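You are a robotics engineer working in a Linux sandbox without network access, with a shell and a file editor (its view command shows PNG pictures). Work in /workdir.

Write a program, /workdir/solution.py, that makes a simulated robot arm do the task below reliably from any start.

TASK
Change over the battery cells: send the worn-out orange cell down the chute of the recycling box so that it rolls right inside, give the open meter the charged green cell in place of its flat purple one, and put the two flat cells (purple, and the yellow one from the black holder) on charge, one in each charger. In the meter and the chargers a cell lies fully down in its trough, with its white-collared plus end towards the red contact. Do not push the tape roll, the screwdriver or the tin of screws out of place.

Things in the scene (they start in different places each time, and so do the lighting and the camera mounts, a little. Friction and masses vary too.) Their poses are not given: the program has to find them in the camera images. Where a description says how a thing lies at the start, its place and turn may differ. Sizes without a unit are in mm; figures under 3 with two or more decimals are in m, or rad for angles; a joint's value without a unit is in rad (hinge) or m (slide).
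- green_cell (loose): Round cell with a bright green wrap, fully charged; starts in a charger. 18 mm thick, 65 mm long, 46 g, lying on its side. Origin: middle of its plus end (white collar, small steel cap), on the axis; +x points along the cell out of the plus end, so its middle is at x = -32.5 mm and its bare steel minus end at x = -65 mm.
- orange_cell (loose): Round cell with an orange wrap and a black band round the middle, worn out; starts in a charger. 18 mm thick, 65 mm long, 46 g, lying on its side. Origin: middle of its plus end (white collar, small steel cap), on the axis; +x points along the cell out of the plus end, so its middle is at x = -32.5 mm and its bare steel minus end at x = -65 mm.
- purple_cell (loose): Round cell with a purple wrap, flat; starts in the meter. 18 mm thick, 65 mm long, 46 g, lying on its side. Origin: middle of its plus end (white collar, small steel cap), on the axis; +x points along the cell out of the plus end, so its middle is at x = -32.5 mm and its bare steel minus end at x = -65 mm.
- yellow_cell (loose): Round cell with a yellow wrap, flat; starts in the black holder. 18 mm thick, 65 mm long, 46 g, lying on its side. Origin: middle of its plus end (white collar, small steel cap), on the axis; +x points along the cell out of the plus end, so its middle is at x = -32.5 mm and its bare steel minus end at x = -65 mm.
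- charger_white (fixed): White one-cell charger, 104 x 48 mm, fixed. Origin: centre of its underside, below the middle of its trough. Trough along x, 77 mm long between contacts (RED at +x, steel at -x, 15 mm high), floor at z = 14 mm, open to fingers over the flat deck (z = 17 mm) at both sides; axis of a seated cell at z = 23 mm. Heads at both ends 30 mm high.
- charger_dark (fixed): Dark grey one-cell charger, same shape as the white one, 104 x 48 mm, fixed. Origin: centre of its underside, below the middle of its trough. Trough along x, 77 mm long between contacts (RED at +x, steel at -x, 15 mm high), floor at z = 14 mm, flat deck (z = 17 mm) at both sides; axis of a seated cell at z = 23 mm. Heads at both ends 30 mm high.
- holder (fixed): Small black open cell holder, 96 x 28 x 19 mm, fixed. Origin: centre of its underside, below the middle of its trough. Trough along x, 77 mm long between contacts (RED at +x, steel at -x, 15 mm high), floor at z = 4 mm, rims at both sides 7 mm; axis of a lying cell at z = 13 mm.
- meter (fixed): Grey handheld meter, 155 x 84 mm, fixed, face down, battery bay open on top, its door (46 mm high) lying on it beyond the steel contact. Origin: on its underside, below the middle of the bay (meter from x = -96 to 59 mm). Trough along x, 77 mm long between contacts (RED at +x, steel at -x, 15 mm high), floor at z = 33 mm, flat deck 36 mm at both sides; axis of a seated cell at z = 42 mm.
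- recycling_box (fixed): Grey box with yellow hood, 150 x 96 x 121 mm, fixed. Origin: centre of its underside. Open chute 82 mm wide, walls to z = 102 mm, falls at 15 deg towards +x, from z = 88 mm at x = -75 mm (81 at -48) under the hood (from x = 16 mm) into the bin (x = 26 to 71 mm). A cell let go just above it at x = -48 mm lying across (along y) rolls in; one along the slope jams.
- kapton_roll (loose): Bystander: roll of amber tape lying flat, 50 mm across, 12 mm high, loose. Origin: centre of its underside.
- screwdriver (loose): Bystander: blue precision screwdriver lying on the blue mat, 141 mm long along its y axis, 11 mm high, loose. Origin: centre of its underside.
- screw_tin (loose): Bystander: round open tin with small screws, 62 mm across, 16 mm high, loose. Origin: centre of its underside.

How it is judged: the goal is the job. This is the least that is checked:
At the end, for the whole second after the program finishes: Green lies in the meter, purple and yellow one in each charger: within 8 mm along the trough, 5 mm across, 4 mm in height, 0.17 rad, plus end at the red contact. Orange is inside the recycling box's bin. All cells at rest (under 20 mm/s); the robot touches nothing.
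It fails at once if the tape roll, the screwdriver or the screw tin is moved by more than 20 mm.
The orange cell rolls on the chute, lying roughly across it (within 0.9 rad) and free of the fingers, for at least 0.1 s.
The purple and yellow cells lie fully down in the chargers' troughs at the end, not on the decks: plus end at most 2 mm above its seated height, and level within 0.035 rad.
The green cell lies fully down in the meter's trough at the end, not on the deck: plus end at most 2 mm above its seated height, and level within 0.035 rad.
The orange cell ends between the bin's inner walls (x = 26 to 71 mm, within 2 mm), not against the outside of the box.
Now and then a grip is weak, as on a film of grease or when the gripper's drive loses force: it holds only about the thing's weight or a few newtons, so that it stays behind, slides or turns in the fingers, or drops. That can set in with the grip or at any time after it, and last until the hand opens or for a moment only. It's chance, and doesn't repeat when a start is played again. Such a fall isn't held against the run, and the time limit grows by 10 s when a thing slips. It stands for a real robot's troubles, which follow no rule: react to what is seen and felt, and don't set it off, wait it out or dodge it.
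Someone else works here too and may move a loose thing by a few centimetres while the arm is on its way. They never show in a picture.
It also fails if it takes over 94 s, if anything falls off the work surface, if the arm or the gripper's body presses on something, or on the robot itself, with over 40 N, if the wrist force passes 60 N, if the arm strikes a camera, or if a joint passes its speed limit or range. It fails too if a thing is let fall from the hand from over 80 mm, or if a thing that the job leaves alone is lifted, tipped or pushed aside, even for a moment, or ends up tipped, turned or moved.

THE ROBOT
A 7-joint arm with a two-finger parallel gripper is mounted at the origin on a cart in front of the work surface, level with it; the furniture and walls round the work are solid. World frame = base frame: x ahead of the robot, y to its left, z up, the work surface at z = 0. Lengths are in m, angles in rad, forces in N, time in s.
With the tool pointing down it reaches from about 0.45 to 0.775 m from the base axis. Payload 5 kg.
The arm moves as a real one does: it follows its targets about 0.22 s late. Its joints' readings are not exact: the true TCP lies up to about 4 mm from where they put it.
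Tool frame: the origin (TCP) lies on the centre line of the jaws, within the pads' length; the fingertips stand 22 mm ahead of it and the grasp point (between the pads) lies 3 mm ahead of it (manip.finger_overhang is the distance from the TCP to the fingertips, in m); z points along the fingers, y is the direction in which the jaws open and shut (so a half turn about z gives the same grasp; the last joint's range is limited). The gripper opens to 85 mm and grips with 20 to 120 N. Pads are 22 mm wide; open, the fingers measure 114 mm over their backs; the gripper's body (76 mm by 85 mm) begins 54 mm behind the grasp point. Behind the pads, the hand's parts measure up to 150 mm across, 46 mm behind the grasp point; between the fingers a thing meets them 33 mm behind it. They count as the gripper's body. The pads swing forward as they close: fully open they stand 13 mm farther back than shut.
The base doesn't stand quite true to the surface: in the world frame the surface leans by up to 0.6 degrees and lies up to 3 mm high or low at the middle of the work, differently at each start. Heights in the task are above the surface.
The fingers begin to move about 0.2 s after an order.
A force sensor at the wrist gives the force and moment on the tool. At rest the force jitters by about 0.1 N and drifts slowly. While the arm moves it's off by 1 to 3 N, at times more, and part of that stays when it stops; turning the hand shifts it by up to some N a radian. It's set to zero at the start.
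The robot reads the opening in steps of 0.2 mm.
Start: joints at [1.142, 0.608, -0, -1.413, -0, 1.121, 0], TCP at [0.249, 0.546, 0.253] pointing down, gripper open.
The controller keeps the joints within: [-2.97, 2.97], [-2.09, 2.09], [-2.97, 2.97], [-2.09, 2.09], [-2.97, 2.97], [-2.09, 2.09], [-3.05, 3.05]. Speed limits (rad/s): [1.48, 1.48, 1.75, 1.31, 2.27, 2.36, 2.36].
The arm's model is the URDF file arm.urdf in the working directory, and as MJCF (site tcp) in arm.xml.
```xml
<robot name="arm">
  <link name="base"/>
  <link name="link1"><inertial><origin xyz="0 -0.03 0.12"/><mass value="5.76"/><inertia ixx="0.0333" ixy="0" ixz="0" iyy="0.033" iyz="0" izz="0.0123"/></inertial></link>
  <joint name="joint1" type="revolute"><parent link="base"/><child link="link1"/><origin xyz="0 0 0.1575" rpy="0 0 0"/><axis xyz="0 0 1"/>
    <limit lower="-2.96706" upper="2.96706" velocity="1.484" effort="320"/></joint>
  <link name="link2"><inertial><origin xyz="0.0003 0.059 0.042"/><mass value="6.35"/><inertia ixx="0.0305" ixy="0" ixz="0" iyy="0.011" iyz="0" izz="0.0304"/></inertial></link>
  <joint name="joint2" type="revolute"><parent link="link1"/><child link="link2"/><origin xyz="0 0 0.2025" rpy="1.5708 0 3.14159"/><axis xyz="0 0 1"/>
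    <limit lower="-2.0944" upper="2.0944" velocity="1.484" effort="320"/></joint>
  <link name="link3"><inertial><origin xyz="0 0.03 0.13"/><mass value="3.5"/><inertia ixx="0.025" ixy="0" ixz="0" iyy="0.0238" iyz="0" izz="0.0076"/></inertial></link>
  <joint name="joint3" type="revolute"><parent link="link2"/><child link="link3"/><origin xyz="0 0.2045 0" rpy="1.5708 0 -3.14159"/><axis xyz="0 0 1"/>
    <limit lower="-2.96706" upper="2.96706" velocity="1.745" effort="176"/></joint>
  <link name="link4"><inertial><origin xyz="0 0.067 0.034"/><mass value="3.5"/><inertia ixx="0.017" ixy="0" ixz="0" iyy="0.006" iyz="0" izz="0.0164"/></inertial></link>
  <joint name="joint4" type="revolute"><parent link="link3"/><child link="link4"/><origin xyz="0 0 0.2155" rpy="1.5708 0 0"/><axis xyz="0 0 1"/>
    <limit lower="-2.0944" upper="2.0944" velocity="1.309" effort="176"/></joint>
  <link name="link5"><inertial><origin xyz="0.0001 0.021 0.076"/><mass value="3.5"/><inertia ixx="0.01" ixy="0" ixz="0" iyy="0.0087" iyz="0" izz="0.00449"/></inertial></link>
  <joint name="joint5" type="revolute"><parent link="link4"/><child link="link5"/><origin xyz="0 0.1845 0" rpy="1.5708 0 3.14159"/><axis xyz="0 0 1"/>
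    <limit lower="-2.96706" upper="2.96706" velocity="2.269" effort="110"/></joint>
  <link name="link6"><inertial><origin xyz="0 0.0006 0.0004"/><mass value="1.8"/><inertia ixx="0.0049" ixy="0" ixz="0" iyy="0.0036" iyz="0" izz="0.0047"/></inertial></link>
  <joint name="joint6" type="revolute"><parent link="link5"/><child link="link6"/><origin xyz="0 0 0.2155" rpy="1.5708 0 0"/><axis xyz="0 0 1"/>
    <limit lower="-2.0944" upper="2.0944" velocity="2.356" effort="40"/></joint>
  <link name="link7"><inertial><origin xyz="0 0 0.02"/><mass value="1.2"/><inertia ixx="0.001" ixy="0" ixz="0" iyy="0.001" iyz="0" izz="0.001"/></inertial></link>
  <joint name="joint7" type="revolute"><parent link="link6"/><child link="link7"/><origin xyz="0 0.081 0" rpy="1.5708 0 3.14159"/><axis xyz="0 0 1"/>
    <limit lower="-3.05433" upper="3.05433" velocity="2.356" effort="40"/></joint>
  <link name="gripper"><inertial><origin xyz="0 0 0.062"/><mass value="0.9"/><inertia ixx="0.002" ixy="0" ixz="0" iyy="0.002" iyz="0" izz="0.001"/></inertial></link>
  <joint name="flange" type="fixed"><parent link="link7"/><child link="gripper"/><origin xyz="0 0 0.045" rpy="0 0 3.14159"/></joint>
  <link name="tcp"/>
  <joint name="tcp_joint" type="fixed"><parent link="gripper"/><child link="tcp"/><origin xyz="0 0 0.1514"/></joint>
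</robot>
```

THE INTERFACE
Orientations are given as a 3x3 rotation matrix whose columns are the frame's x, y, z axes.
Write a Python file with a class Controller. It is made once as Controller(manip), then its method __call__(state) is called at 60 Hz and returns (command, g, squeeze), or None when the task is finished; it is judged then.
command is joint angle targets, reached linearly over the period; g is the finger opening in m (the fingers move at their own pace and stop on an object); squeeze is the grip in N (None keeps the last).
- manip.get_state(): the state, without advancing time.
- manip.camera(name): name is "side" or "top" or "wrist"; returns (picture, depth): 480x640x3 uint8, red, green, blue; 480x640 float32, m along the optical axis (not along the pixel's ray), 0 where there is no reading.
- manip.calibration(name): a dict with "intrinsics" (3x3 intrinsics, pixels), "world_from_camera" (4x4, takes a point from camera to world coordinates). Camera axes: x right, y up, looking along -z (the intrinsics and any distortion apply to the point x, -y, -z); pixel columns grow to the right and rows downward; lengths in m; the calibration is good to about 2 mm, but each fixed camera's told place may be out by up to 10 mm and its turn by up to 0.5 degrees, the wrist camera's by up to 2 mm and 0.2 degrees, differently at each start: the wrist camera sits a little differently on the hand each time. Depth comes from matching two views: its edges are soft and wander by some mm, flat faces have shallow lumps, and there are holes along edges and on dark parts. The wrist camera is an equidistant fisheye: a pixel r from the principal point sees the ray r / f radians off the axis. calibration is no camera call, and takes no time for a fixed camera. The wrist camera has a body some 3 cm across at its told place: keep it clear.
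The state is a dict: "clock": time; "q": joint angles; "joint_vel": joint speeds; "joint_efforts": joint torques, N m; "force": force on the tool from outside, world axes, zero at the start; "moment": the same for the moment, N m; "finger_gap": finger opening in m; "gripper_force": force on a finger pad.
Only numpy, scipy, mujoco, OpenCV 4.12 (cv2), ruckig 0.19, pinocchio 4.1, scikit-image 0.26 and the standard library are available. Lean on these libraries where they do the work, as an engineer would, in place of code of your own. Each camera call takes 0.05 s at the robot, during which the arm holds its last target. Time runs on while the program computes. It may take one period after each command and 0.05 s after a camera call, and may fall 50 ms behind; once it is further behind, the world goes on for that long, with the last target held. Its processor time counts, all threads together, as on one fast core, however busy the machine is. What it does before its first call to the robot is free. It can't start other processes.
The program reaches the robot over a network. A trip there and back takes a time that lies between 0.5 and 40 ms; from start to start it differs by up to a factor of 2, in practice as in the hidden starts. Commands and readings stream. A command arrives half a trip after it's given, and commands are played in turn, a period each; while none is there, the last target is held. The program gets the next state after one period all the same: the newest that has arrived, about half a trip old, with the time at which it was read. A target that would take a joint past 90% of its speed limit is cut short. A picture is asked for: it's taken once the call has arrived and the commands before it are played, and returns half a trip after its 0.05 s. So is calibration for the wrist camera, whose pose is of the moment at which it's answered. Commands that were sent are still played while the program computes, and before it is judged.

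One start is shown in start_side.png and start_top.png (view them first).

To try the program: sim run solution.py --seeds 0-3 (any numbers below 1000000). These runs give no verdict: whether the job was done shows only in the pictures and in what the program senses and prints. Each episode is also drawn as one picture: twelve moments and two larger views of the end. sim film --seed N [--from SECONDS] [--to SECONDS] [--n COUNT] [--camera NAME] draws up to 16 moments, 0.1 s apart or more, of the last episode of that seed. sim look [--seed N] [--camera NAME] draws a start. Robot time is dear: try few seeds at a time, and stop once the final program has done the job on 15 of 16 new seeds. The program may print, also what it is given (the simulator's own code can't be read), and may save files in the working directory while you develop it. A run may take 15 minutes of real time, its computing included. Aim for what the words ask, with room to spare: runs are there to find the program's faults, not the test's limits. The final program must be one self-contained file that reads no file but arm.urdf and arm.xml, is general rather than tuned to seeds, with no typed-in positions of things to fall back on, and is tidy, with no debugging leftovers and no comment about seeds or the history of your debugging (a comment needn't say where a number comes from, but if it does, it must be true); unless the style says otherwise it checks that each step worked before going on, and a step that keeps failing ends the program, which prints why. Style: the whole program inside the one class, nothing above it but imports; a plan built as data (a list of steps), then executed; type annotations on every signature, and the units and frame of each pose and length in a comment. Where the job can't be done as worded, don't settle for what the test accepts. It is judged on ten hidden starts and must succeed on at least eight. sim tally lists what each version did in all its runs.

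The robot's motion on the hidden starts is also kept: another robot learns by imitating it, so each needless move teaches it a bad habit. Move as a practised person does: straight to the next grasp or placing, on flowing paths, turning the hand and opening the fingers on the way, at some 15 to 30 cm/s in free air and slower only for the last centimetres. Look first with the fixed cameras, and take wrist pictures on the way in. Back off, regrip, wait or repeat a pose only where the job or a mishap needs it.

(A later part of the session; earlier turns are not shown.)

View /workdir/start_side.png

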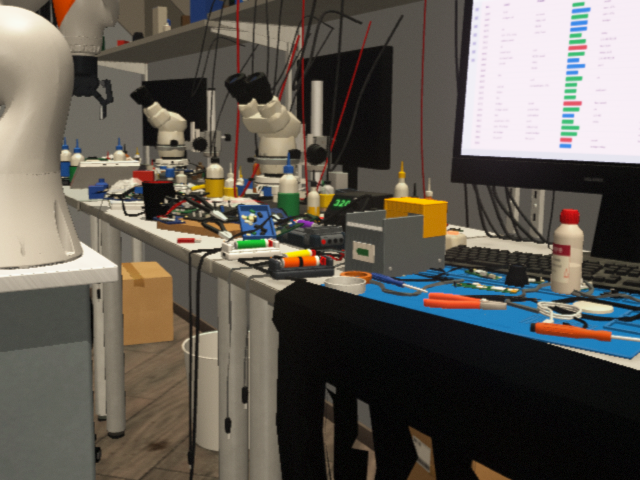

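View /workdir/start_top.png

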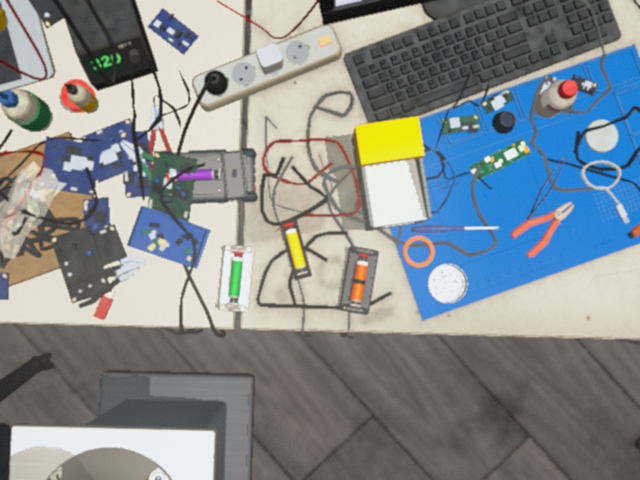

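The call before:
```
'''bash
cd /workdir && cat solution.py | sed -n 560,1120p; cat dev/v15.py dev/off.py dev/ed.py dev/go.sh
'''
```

```text
        raise self.Failure("no smooth motion could be planned")

    def _level_profile(self, goal: np.ndarray) -> Trajectory:
        """Motion of all but the height, from the present command to a hand pose."""
        radius = max(goal[0], self.motion[0, 0])
        way = np.abs(goal[:2] - self.motion[0, :2]) * (1.0, radius)
        share = np.maximum(way / (np.linalg.norm(way) + 1e-9), 0.4) / (1.0, radius)
        return self._profile(self.motion[:, :4], goal[:4],
                             np.append(self.SPEED * share, (self.TWIST_SPEED, self.ROLL_SPEED)),
                             np.array([0.8, 0.8 / radius, 5.0, 2.0]))

    def _height_profile(self, start: np.ndarray, height: float, speed: float,
                        end_speed: float = 0.0) -> Trajectory:
        """Motion to a height (m) at up to a speed (m/s), passing it at `end_speed` (m/s, up)."""
        return self._profile(start, np.array([height]), np.array([speed]), np.array([0.8]), end_speed)

    @staticmethod
    def _sample(trajectory: Trajectory, time: float) -> np.ndarray:
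        return np.array(trajectory.at_time(min(max(time, 0.0), trajectory.duration)))

    def _tick(self) -> Generator[None, None, None]:
        """Lets one period pass and notices a cell that has left the fingers."""
        yield
        if self.held is not None and self._empty():
            self.held = None
            self.opening = self.OPENINGS[self.grip.endwise][1]
            self._recoil()
            raise self.Mishap("it slipped from the fingers")

    def _recoil(self) -> None:
        """Stops a descent short; the arm would otherwise run on after its command."""
        height = self._tool(self.state["q"])[2, 3]
        if self.motion[0, 4] < height:
            self.motion[:, 4] = (height + 0.02, 0.0, 0.0)

    def _travel(self, goal: np.ndarray, arrival: float = CREEP,
                early: float = 0.0) -> Generator[None, None, None]:
        """Arcs over whatever is in the way and reaches a hand pose sinking at `arrival` (m/s).

        With `early` (s), returns that long before the level motion ends, still under way.
        """
        level = self._level_profile(goal)
        times = np.linspace(0.0, level.duration, 40)
        path = np.array([self._sample(level, time)[0] for time in times])
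        between = ((self._distance(path, self.motion[0, :4]) > 0.003)
                   & (self._distance(path, goal[:4]) > 0.003))
        times, floor = times[between], self._clear_heights(path)[between]
        coasting = self.motion[0, 4] + 0.13 * max(self.motion[1, 4], 0.0)     # m, where a rise can end
        cruise = max(coasting, goal[4] + 0.1 * arrival, floor.max(initial=0.0) + 0.005)
        rise = self._height_profile(self.motion[:, 4:], cruise, self.CLIMB)

        delay = 0.0     # s of rising before the level motion starts
        if np.abs(self.motion[1, :2]).max() < 0.02:
            while not self._clears(rise, times + delay, floor):
                delay += 0.05
        times = times + delay
        end = delay + level.duration
        turn = max(end - 2.0, 0.0)      # s, when rising gives way to sinking
        while True:
            sink = self._height_profile(self._sample(rise, turn), goal[4], self.CLIMB, -arrival)
            later = times >= turn
            if turn + sink.duration >= end and self._clears(sink, times[later] - turn, floor[later]):
                break
            turn += 0.05

        duration = end - early if early else turn + sink.duration
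        for time in np.arange(self.PERIOD, duration, self.PERIOD):
            self.motion[:, :4] = self._sample(level, time - delay)
            self.motion[:, 4:] = (self._sample(rise, time) if time < turn
                                  else self._sample(sink, time - turn))
            yield from self._tick()

    def _clears(self, profile: Trajectory, times: np.ndarray, floor: np.ndarray) -> bool:
        return all(self._sample(profile, time)[0, 0] >= low for time, low in zip(times, floor))

    def _clear_heights(self, path: np.ndarray) -> np.ndarray:
        """Least fingertip height (m) for each (radius, azimuth, twist, roll) of a path."""
        points = self._hand_points(path, self.OPENINGS[self.grip.endwise][0])
        return (self.heights[self._map_index(points[..., :2])] - points[..., 2]).max(axis=1) + self.MARGIN

    def _map_index(self, spots: np.ndarray) -> tuple:
        """Indices into the height map, which the top camera drew, of world (x, y) in m."""
        if self.top_shift is not None:
            spots = spots - self.top_shift[:2]
        index = ((spots - self.MAP_CORNER) / self.MAP_STEP).astype(np.int32)
        return tuple(np.moveaxis(np.clip(index, 0, self.MAP_SIZE - 1), -1, 0))

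    def _descend(self, goal: np.ndarray, speed: float) -> Generator[None, None, None]:
        """Sinks to a hand pose at a speed (m/s), and backs off if the hand meets something."""
        level = self._level_profile(goal)
        sink = self._height_profile(self.motion[:, 4:], goal[4], speed)
        resting_force = self.state["force"][2]
        for time in np.arange(self.PERIOD, sink.duration + 2.0, self.PERIOD):
            self.motion[:, :4] = self._sample(level, time)
            self.motion[:, 4:] = self._sample(sink, time)
            yield from self._tick()
            if self.state["force"][2] - resting_force > self.BUMP:
                self._recoil()
                self.bumped.append(self.grip)
                raise self.Mishap("the hand met something on the way down")
            if time >= max(sink.duration, level.duration) and self._lag() < 0.003:
                return

    def _move_up(self, distance: float, end_speed: float = 0.0) -> Generator[None, None, None]:
        """Rises by a distance (m) while any level motion is braked."""
        level = self._level_profile(self.motion[0] + 0.2 * self.motion[1])
        rise = self._height_profile(self.motion[:, 4:], self.motion[0, 4] + distance,
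                                    self.CLIMB, end_speed)
        duration = max(level.duration, rise.duration)
        for time in np.arange(self.PERIOD, duration + self.PERIOD, self.PERIOD):
            self.motion[:, :4] = self._sample(level, time)
            self.motion[:, 4:] = self._sample(rise, time)
            yield from self._tick()
        self.motion[1:, :4] = 0.0

    def _settle(self, tolerance: float) -> Generator[None, None, None]:
        """Waits for the arm to come within a distance (m) of its command."""
        for _ in range(round(1.0 / self.PERIOD)):
            if self._lag() < tolerance:
                return
            yield

    def _lag(self) -> float:
        """How far (m) the fingertips are behind the command."""
        return np.linalg.norm(self._tool(self.state["q"])[:3, 3] - self._position(self.motion[0]))

    # ------------------------------------------------------------------ cameras

    @staticmethod
    def _ray_table(intrinsics: np.ndarray, fisheye: bool) -> np.ndarray:
        row, column = np.mgrid[:480, :640].astype(np.float32)
        x = (column - float(intrinsics[0, 2])) / float(intrinsics[0, 0])
        y = (row - float(intrinsics[1, 2])) / float(intrinsics[1, 1])
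        if fisheye:
            angle = np.hypot(x, y) + 1e-9
            x, y = np.tan(angle) / angle * np.stack([x, y])
        return np.stack([x, -y, -np.ones_like(x)], axis=-1)

    def _top_view(self) -> View:
        picture, depth = self.manip.camera("top")
        return self.View(cv2.cvtColor(picture, cv2.COLOR_RGB2HSV), depth, self.top_rays,
                         self.top_camera, self._tool(self.state["q"]))

    def _wrist_view(self) -> View:
        """A wrist picture, with the moving arm's pose interpolated to the moment it was taken."""
        before = self.manip.get_state()
        picture, depth = self.manip.camera("wrist")
        after = self.manip.get_state()
        back = self.PICTURE_AGE / max(after["clock"] - before["clock"], self.PICTURE_AGE)
        tool = self._tool(after["q"] + back * (before["q"] - after["q"]))
        return self.View(cv2.cvtColor(picture, cv2.COLOR_RGB2HSV), depth, self.wrist_rays,
                         tool @ self.wrist_mount, tool)

    @staticmethod
    def _points(view: View, pixels: tuple) -> np.ndarray:
        """World points (m) of the pixels (rows, columns)."""
        local = view.rays[pixels] * view.depth[pixels][..., None]
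        return local.reshape(-1, 3) @ view.camera[:3, :3].T + view.camera[:3, 3]

    def _cloud(self, view: View, stride: int) -> np.ndarray:
        pixels = np.s_[::stride, ::stride]
        return self._points(view, pixels)[view.depth[pixels].ravel() > 0.0]

    @staticmethod
    def _on_plane(view: View, pixels: tuple, height: float) -> np.ndarray:
        """Where the pixels' rays meet a level plane: sharper at edges than the depth is."""
        rays = view.rays[pixels] @ view.camera[:3, :3].T
        return view.camera[:3, 3] + rays * (height - view.camera[2, 3]) / rays[:, 2:]

    def _project_wrist(self, view: View, points: np.ndarray) -> tuple[tuple, np.ndarray]:
        """Pixels (rows, columns) and depths (m, nan outside the picture) of world points."""
        x, y, z = np.moveaxis((points - view.camera[:3, 3]) @ view.camera[:3, :3], -1, 0)
        off_axis = np.hypot(x, y) + 1e-9
        scale = self.wrist_intrinsics[0, 0] * np.arctan2(off_axis, -z) / off_axis
        row = np.rint(self.wrist_intrinsics[1, 2] - scale * y).astype(int)
        column = np.rint(self.wrist_intrinsics[0, 2] + scale * x).astype(int)
        pixels = np.clip(row, 0, 479), np.clip(column, 0, 639)
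        return pixels, np.where((pixels[0] == row) & (pixels[1] == column), -z, np.nan)

    def _mask(self, view: View, colour: str, saturation: float = 1.0) -> np.ndarray:
        """Pixels of a colour, with its least saturation scaled by a factor."""
        (hue, vividness, value), high = self.COLOURS[colour]
        low = (hue, int(saturation * vividness), value)
        mask = cv2.inRange(view.hsv, low, high)
        if high[0] > 180:
            mask |= cv2.inRange(view.hsv, (0, *low[1:]), (high[0] - 180, *high[1:]))
        return mask

    def _blobs(self, view: View, mask: np.ndarray, heights: tuple[float, float],
               near: np.ndarray, within: float) -> list[tuple[tuple, np.ndarray]]:
        """Pixels and points of a mask's patches, largest first, in an upright cylinder (m)."""
        rows, columns = np.nonzero((mask > 0) & (view.depth > 0.0))
        points = self._points(view, (rows, columns))
        keep = ((points[:, 2] > heights[0]) & (points[:, 2] < heights[1])
                & (np.linalg.norm(points[:, :2] - near[:2], axis=1) < within))
        rows, columns, points = rows[keep], columns[keep], points[keep]
        if not len(points):
            return []
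        i, j = ((points[:, :2] - points[:, :2].min(axis=0)) / 0.002).astype(int).T
        grid = np.zeros((i.max() + 1, j.max() + 1), np.uint8)
        grid[i, j] = 1
        # Closing gaps of 12 mm joins the parts that a cable or the black band divides.
        labels = cv2.connectedComponents(cv2.dilate(grid, np.ones((7, 7), np.uint8)))[1][i, j]
        sizes = np.bincount(labels)
        members = [labels == label for label in np.argsort(-sizes)[:12] if sizes[label] >= 15]
        return [((rows[member], columns[member]), points[member]) for member in members]

    @staticmethod
    def _spread(points: np.ndarray) -> tuple[np.ndarray, float, float]:
        """Long direction, length (m) and width (m) of an evenly filled patch."""
        variances, directions = np.linalg.eigh(np.cov(points.T))
        width, length = np.sqrt(12.0 * np.abs(variances[-2:]))
        return directions[:, -1], length, width

    # ------------------------------------------------------------------ the first look

    def _survey(self) -> None:
        """Calibrates the cameras and finds the layout before the arm moves."""
        self._calibrate_wrist()
        calibration = self.manip.calibration("top")
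        self.top_rays = self._ray_table(calibration["intrinsics"], fisheye=False)
        self.top_camera = np.array(calibration["world_from_camera"])
        view = self._top_view()
        cloud = self._cloud(view, 2)
        radius = np.hypot(cloud[:, 0], cloud[:, 1])
        on_surface = (np.abs(cloud[:, 2]) < 0.02) & (radius > self.REACH[0]) & (radius < self.REACH[1])
        surface = (0.0, 0.0, np.percentile(cloud[on_surface, 2], 35))
        self.top_camera[:3, 3] -= surface
        self._map_heights(view, cloud - surface)
        self._find_box(view)
        # The depth picture blurs the box's thin walls away, so they go into the map as known.
        walls = np.mgrid[-0.083:0.083:0.002, -0.056:0.056:0.002].reshape(2, -1).T
        spots = self._map_index(walls @ self.box[:2, :2].T + self.box[:2, 3])
        self.heights[spots] = np.maximum(self.heights[spots], self.WALL_TOP)
        for step in self.PLAN:
            height = self.SEAT_HEIGHT[step.source]
            cell = self._find_from_top(view, step.cell, (height - 0.010, height + 0.022))
            if cell is None:
                raise self.Failure(f"the top camera does not show the {step.cell} cell")
            cell.centre[2] = height
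            self.cells[step.cell] = self.seats[step.source] = self._face_contact(view, cell)
        self.top_seats = dict(self.seats)

    def _calibrate_wrist(self) -> None:
        """Takes the camera's told place on the hand and trims it by how it sees the open pads."""
        calibration = self.manip.calibration("wrist")
        self.wrist_intrinsics = calibration["intrinsics"]
        self.wrist_rays = self._ray_table(self.wrist_intrinsics, fisheye=True)
        self.wrist_mount = np.linalg.inv(self._tool(self.state["q"])) @ calibration["world_from_camera"]
        view = self._wrist_view()._replace(camera=self.wrist_mount)
        points = self._points(view, np.nonzero((view.depth > 0.02) & (view.depth < 0.2)))
        eye, errors = self.wrist_mount[:3, 3], []
        for side in (1.0, -1.0):
            beyond = side * points[:, 1] - self.state["finger_gap"] / 2.0
            on_pad = (points[:, 2] > -0.040) & (points[:, 2] < -0.022)
            flank = points[on_pad & (beyond > 0.002) & (beyond < 0.0055) & (points[:, 0] > 0.005)]
            face = points[on_pad & (np.abs(beyond) < 0.004) & (np.abs(points[:, 0]) < 0.006)]
            if min(len(flank), len(face)) < 20:
                return
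            x = np.median(flank[:, 0])
            flat = eye + (points - eye) * (x - eye[0]) / (points[:, :1] - eye[0])
            beyond = side * flat[:, 1] - self.state["finger_gap"] / 2.0
            tip = np.percentile(flat[(beyond > 0.0015) & (beyond < 0.0055)
                                     & (np.abs(flat[:, 2] + 0.022) < 0.025), 2], 99)
            errors.append((x - self.PAD_CORNER[0], np.median(face[:, 1]), tip - self.PAD_CORNER[1]))
        self.wrist_mount[:3, 3] -= np.clip(np.mean(errors, axis=0), -0.002, 0.002)
< truncated lines 267-344 >
...               # Two looks at a sliver of the cell are better than one.
                cell = cell._replace(centre=(cell.centre + last.centre) / 2.0,
                                     axis=self._level_frame(cell.axis + last.axis)[:, 0])
            self.cells[step.cell] = cell
        if step.source in self.emptied:
            return cell is not None
        before = self.seats[step.source]
        contact = self._find_contact(view, before, 0.025 if before.whole else 0.045)
        if cell is not None and self._lies_in(cell, before, contact):
            axis = self._level_frame(cell.axis)[:, 0]
            if contact is not None:
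                axis *= np.copysign(1.0, (contact - cell.centre) @ axis)
            self.seats[step.source] = cell._replace(axis=axis)
        elif contact is not None:
            centre = contact - self.CONTACT_ALONG * before.axis - (0.0, 0.0, self.CONTACT_ABOVE)
            self.seats[step.source] = before._replace(centre=centre)
        else:
            return cell is not None
        self.measured.add(step.source)
        seen, top = self.seats[step.source], self.top_seats[step.source]
        if top.whole and seen.whole:
            self._shift_layout(seen.centre - top.centre)
        return cell is not None

    def _lies_in(self, cell: Pose, seat: Pose, contact: np.ndarray | None) -> bool:
        """Whether a cell lies in a trough that is known roughly, or by its contact."""
        if contact is None:
            return (np.linalg.norm(cell.centre - seat.centre) < (0.022 if seat.whole else 0.045)
                    and abs(cell.centre[2] - seat.centre[2]) < 0.009)
        along, across, up = (contact - cell.centre) @ self._level_frame(cell.axis)
        return (abs(abs(along) - self.CONTACT_ALONG) < 0.008 and abs(across) < 0.005
                and abs(up - self.CONTACT_ABOVE) < 0.004)

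    def _shift_layout(self, shift: np.ndarray) -> None:
        """Moves all that only the top camera has seen by that camera's error (m)."""
        change = shift if self.top_shift is None else shift - self.top_shift
        self.top_shift = shift
        self.top_camera[:3, 3] += change
        self.box[:3, 3] += change
        for step in self.PLAN:
            if step.source not in self.measured:
                seat = self.seats[step.source]
                self.seats[step.source] = seat._replace(centre=seat.centre + change)
                if self.cells[step.cell] is seat:
                    self.cells[step.cell] = self.seats[step.source]

    def _sight_held(self, view: View, step: Step) -> None:
        """Measures how the cell lies in the fingers, where it may have slid or turned."""
        cell = self._find_close(view, step.cell, self._transform(view.tool, self.held), 0.06, held=True)
        if cell is None:
            return      # clutter hides it; the finger gap still says that it is there
        self.held = self._transform(np.linalg.inv(view.tool), cell)
        seat = self.seats[step.source]
        if not seat.whole and self.grasp_tool is not None:
            # The cell was partly hidden in its trough: the grip tells how it lay there.
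            lay = self._transform(self.grasp_tool, self.held)
            axis = np.copysign(1.0, lay.axis @ seat.axis) * seat.axis
            along = (lay.centre - seat.centre) @ axis
            if seat.ended and abs(along) > 0.005:
                along = 0.0     # it has slid in the fingers since
            self.seats[step.source] = seat._replace(centre=seat.centre + along * axis, axis=axis, ended=True)

    def _sight_contact(self, view: View, target: str) -> None:
        """Lines the trough up with its red contact, if that shows."""
        seat = self.seats[target]
        contact = self._find_contact(view, seat, 0.012)
        if contact is not None:
            axis = self._level_frame(contact - (seat.centre - 0.015 * seat.axis))[:, 0]
            centre = (seat.centre + contact - self.CONTACT_ALONG * axis) / 2.0
            self.seats[target] = seat._replace(centre=np.append(centre[:2], seat.centre[2]), axis=axis)

    def _sight_chute(self, view: View) -> None:
        """Corrects the box's place by the wall under the camera and by the chute's floor."""
        x, y, z = self._in_box_frame(self._cloud(view, 3)).T
        side = np.copysign(1.0, self._in_box_frame(view.camera[:3, 3])[1])
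        near = np.abs(x - self.RELEASE_X) < 0.022
        over_floor = z - self.RELEASE_FLOOR + (x - self.RELEASE_X) * np.tan(self.SLOPE)
        floor = near & (np.abs(y) < 0.028) & (np.abs(over_floor) < 0.012)
        wall = near & (np.abs(side * y - self.WALL_Y) < 0.025) & (np.abs(z - self.WALL_TOP) < 0.010)
        if min(floor.sum(), wall.sum()) > 30:
            crest = wall & (z > np.percentile(z[wall], 80) - 0.002)
            error = (0.0, np.median(y[crest]) - side * self.WALL_Y, np.median(over_floor[floor]))
            self.box[:3, 3] += self.box[:3, :3] @ error

    def _find_contact(self, view: View, seat: Pose, within: float) -> np.ndarray | None:
        """Middle (m) of the red contact's top face, if it shows in full near its expected place."""
        expected = seat.centre + self.CONTACT_ALONG * seat.axis + (0.0, 0.0, self.CONTACT_ABOVE)
        heights = (expected[2] - 0.010, expected[2] + 0.008)
        mask = self._mask(view, "red")
        for (rows, columns), points in self._blobs(view, mask, heights, expected, within + 0.01):
            height = np.percentile(points[:, 2], 85)
            top = points[:, 2] > height - 0.003
            face = self._on_plane(view, (rows[top], columns[top]), height)
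            if len(face) < 15:
                continue
            _, length, width = self._spread(face[:, :2])
            if 0.0128 < length < 0.019 and width < 0.007:
                return face.mean(axis=0)
        return None

    def _find_close(self, view: View, name: str, expected: Pose, within: float,
                    held: bool = False) -> Pose | None:
        """Pose of a cell in a wrist view, within a level distance (m) of where it is expected.

        Glare can wash the wrap out, so a paler colour counts too if it makes a whole cell.
        """
        mask = self._mask(view, name)
        cell, pieces = self._find_whole(view, mask, expected, within, held)
        if cell is None:
            cell, _ = self._find_whole(view, self._mask(view, name, 0.7), expected, within, held)
        if cell is not None or held or not pieces:
            return cell
        pixels = tuple(np.hstack(pieces))
        mask *= view.hsv[..., 1] > self._vivid(view, pixels)
        cell = self._fit_cell(view, mask, pixels, expected.axis, level=True)
        return cell and cell._replace(whole=False)

    def _find_whole(self, view: View, mask: np.ndarray, expected: Pose, within: float,
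                    held: bool) -> tuple[Pose | None, list[tuple]]:
        """A whole cell in a mask or else the pixels of patches that may be pieces of it.

        Pieces count only at the expected place, as there is clutter of the same colours.
        """
        near, pieces = expected.centre, []
        heights = (near[2] - 0.03, near[2] + 0.05) if held else (-0.005, 0.115)
        for pixels, points in self._blobs(view, mask, heights, near, within)[:5]:
            middle = np.median(points, axis=0)
            inner = np.abs(points[:, 2] - middle[2]) < (0.03 if held else 0.015)
            vivid = inner & (view.hsv[pixels][:, 1] > self._vivid(view, pixels))
            if vivid.sum() < 15 or np.hypot(*middle[:2]) > self.REACH[1]:
                continue
            length, width = self._spread(points[vivid, :2])[1], self._spread(points[inner, :2])[2]
            if length > 0.075 or width > 0.028:
                continue
            if held or (length > 0.045 and width > 0.012):
                cell = self._fit_cell(view, mask, pixels, expected.axis, level=False)
                if cell is not None and cell.whole:
                    return cell, []
            if (np.linalg.norm(middle[:2] - near[:2]) < 0.045
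                    and abs(middle[2] - self.RADIUS - near[2]) < 0.010):
                pieces.append(pixels)
        return None, pieces

    @staticmethod
    def _vivid(view: View, pixels: tuple) -> float:
        """The saturation that parts a patch of wrap from duller clutter touching it."""
        return 0.85 * np.percentile(view.hsv[pixels][:, 1], 75)

    def _fit_cell(self, view: View, mask: np.ndarray, pixels: tuple, likely_axis: np.ndarray,
                  level: bool) -> Pose | None:
        cylinder = self._fit_cylinder(view, mask, pixels, level)
        if cylinder is None:
            return None
        point, axis = cylinder
        return self._find_ends(view, mask, point, np.copysign(1.0, axis @ likely_axis) * axis)

    def _fit_cylinder(self, view: View, mask: np.ndarray, pixels: tuple,
                      level: bool) -> tuple[np.ndarray, np.ndarray] | None:
        """A point (m) and the direction of the axis, from a patch's depth and its outline.

        Where the depth drops away, the outline is the cylinder's own; elsewhere something hides
        the cell. Small pieces say little about tilt: with `level` there is taken to be none.
        """
        patch = np.zeros(view.depth.shape, np.uint8)
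        patch[pixels] = 255
        square = np.ones((3, 3), np.uint8)
        patch = cv2.dilate(patch, square, iterations=2) & mask
        core = np.nonzero((cv2.erode(patch, square, iterations=2) > 0) & (view.depth > 0.0))
        rim = np.nonzero(patch - cv2.erode(patch, square))
        if len(core[0]) < 30:
            return None
        points = self._points(view, tuple(index[::len(index) // 250 + 1] for index in core))
        rim = tuple(index[::len(index) // 120 + 1] for index in rim)
        rays = view.rays[rim] @ view.camera[:3, :3].T
        eye, middle = view.camera[:3, 3], np.median(points, axis=0)
        beside = eye[2] + rays[:, 2] * cv2.dilate(view.depth, square, iterations=4)[rim]
        pull = np.where(level & (beside > middle[2] - 0.009), 0.0, -0.0018)

        # A guess is two slopes and two offsets (m) of the axis in `frame`, and the outline's radius (m).
        def cylinder(guess: np.ndarray, frame: np.ndarray) -> tuple[np.ndarray, np.ndarray]:
            axis = frame @ (1.0, guess[0], 0.0 if level else guess[1])
            return middle + frame[:, 1:] @ guess[2:4], axis / np.linalg.norm(axis)

        def misfit(guess: np.ndarray, frame: np.ndarray) -> np.ndarray:
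            point, axis = cylinder(guess, frame)
            cross = np.cross(np.eye(3), axis)
            surface = np.linalg.norm((points - point) @ cross, axis=1) - self.RADIUS
            normals = rays @ cross
            passing = np.abs(normals @ (point - eye)) / np.linalg.norm(normals, axis=1)
            outside = np.maximum(passing - guess[4], pull)
            size = np.full(16, guess[4] - self.MASK_RADIUS)
            return 1000.0 * np.concatenate([surface, 2.0 * outside, 2.0 * size])    # mm, weighted

        direction = self._spread(points)[0]
        if level:
            frames = [self._level_frame(self._level_frame(direction) @ (np.cos(turn), np.sin(turn), 0.0))
                      for turn in (0.0, 0.3, -0.3, np.pi / 2.0)]
        else:
            frames = [np.linalg.qr(np.column_stack([direction, eye - middle]), mode="complete")[0]]
        inwards = 0.007 * (middle - eye) / np.linalg.norm(middle - eye)
        fits = [least_squares(misfit, np.r_[0.0, 0.0, inwards @ frame[:, 1:], self.MASK_RADIUS],
                              args=(frame,), loss="soft_l1", x_scale=(1.0, 1.0, 0.02, 0.02, 0.02),
                              ftol=1e-3, max_nfev=12)
                for frame in frames]
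        best = int(np.argmin([fit.cost for fit in fits]))
        surface, outside = np.split(fits[best].fun, [len(points), len(points) + len(rays)])[:2]
        if np.median(np.abs(surface)) > 1.0 or np.mean(outside > 3.0) > 0.1:
            return None
        return cylinder(fits[best].x, frames[best])

    def _find_ends(self, view: View, mask: np.ndarray, point: np.ndarray, axis: np.ndarray) -> Pose:
        """Slides the pattern of wrap, collar and free space along the axis, both ways round.

        The plus end stays where `axis` points unless the picture clearly says otherwise.
        """
        pitch = 0.0005      # m between samples
        places = np.arange(-160, 161) * pitch
        facing = view.camera[:3, 3] - point
from off import *
for s in range(100,140):
    c,d=load(f'data/start{s}.pkl')
    try:
        c._survey(); r=[c._grasp_pose(st)[0][3] for st in c.PLAN]
        print(s,*['(%.0f %.0f %.2f%s)'%(*p.centre[:2]*1e3,np.arctan2(p.axis[1],p.axis[0]),'' if p.whole else ' PART') for p in c.cells.values()],(c.box[:2,3]*1000).round(),'%.2f'%np.arctan2(c.box[1,0],c.box[0,0]),r if any(r) else '')
    except c.Failure as e: print(s,'FAIL',e)
from c import *
import time
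sys.path.insert(0,'/workdir')
from solution import Controller
class Fake:
    finger_overhang=0.022
    def __init__(s,d,st): s.d=d; s.st=st
    def get_state(s): return s.st
    def camera(s,n): return s.d[n][0]
    def calibration(s,n): return s.d[n][1]
def load(f):
    d=pickle.load(open(f,'rb')); st=d['state'] if 'state' in d else dict(d['log'][0][0])
    c=Controller(Fake(d,st)); return c,d
def ps(p): return 'None' if p is None else '(%.1f %.1f %.1f y%.3f p%.3f %s%s)'%(*(p.centre*1000),np.arctan2(p.axis[1],p.axis[0]),p.axis[2],'W' if p.whole else '-','E' if p.ended else '-')
if __name__=='__main__':
    for s in range(32):
        c,d=load(f'data/start{s}.pkl'); t=time.process_time(); c._survey(); t=time.process_time()-t
        print(s,'%.2f'%t,*[ps(p) for p in c.cells.values()],(c.box[:2,3]*1000).round(),'%.2f'%np.arctan2(c.box[1,0],c.box[0,0]),(c.wrist_mount[:3,3]*1000).round(1))
    c,d=load('data/s1.pkl'); c._survey()
    for p in d['pics']:
        n=[k for k in c.cells if p['name'].startswith(k)][0]
        q=p['b']['q']+min(1,.047/(p['b']['clock']-p['a']['clock']))*(p['a']['q']-p['b']['q'])
        T=c._tool(q); v=c.View(cv2.cvtColor(p['im'][0],cv2.COLOR_RGB2HSV),p['im'][1],c.wrist_rays,T@c.wrist_mount,T)
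        held=p['b']['finger_gap']<.02
        t=time.process_time(); r=c._find_close(v,n,c.Pose(T[:3,3],T[:3,0]) if held else c.cells[n],.09,held); t=time.process_time()-t
        k=c._find_contact(v,c.cells[n],.025)
        if held: r=c._transform(np.linalg.inv(T),r)
        print(p['name'],ps(r),'%.3f'%t,None if k is None else (k*1000).round(1), '' if held or k is None else ((k-r.centre)@c._level_frame(r.axis)*1000).round(1))
s=open('/workdir/solution.py').read()
def rep(a,b):
    global s
    assert s.count(a)==1,(s.count(a),a)
    s=s.replace(a,b)
def between(a,b,new):
    global s
    i=s.index(a); j=s.index(b,i); s=s[:i]+new+s[j:]
def save(): open('/workdir/solution.py','w').write(s)
#!/bin/bash
cd /workdir; cat solution.py dev/tail.py $2 > dev/logged.py; sim run dev/logged.py --seeds $1
```

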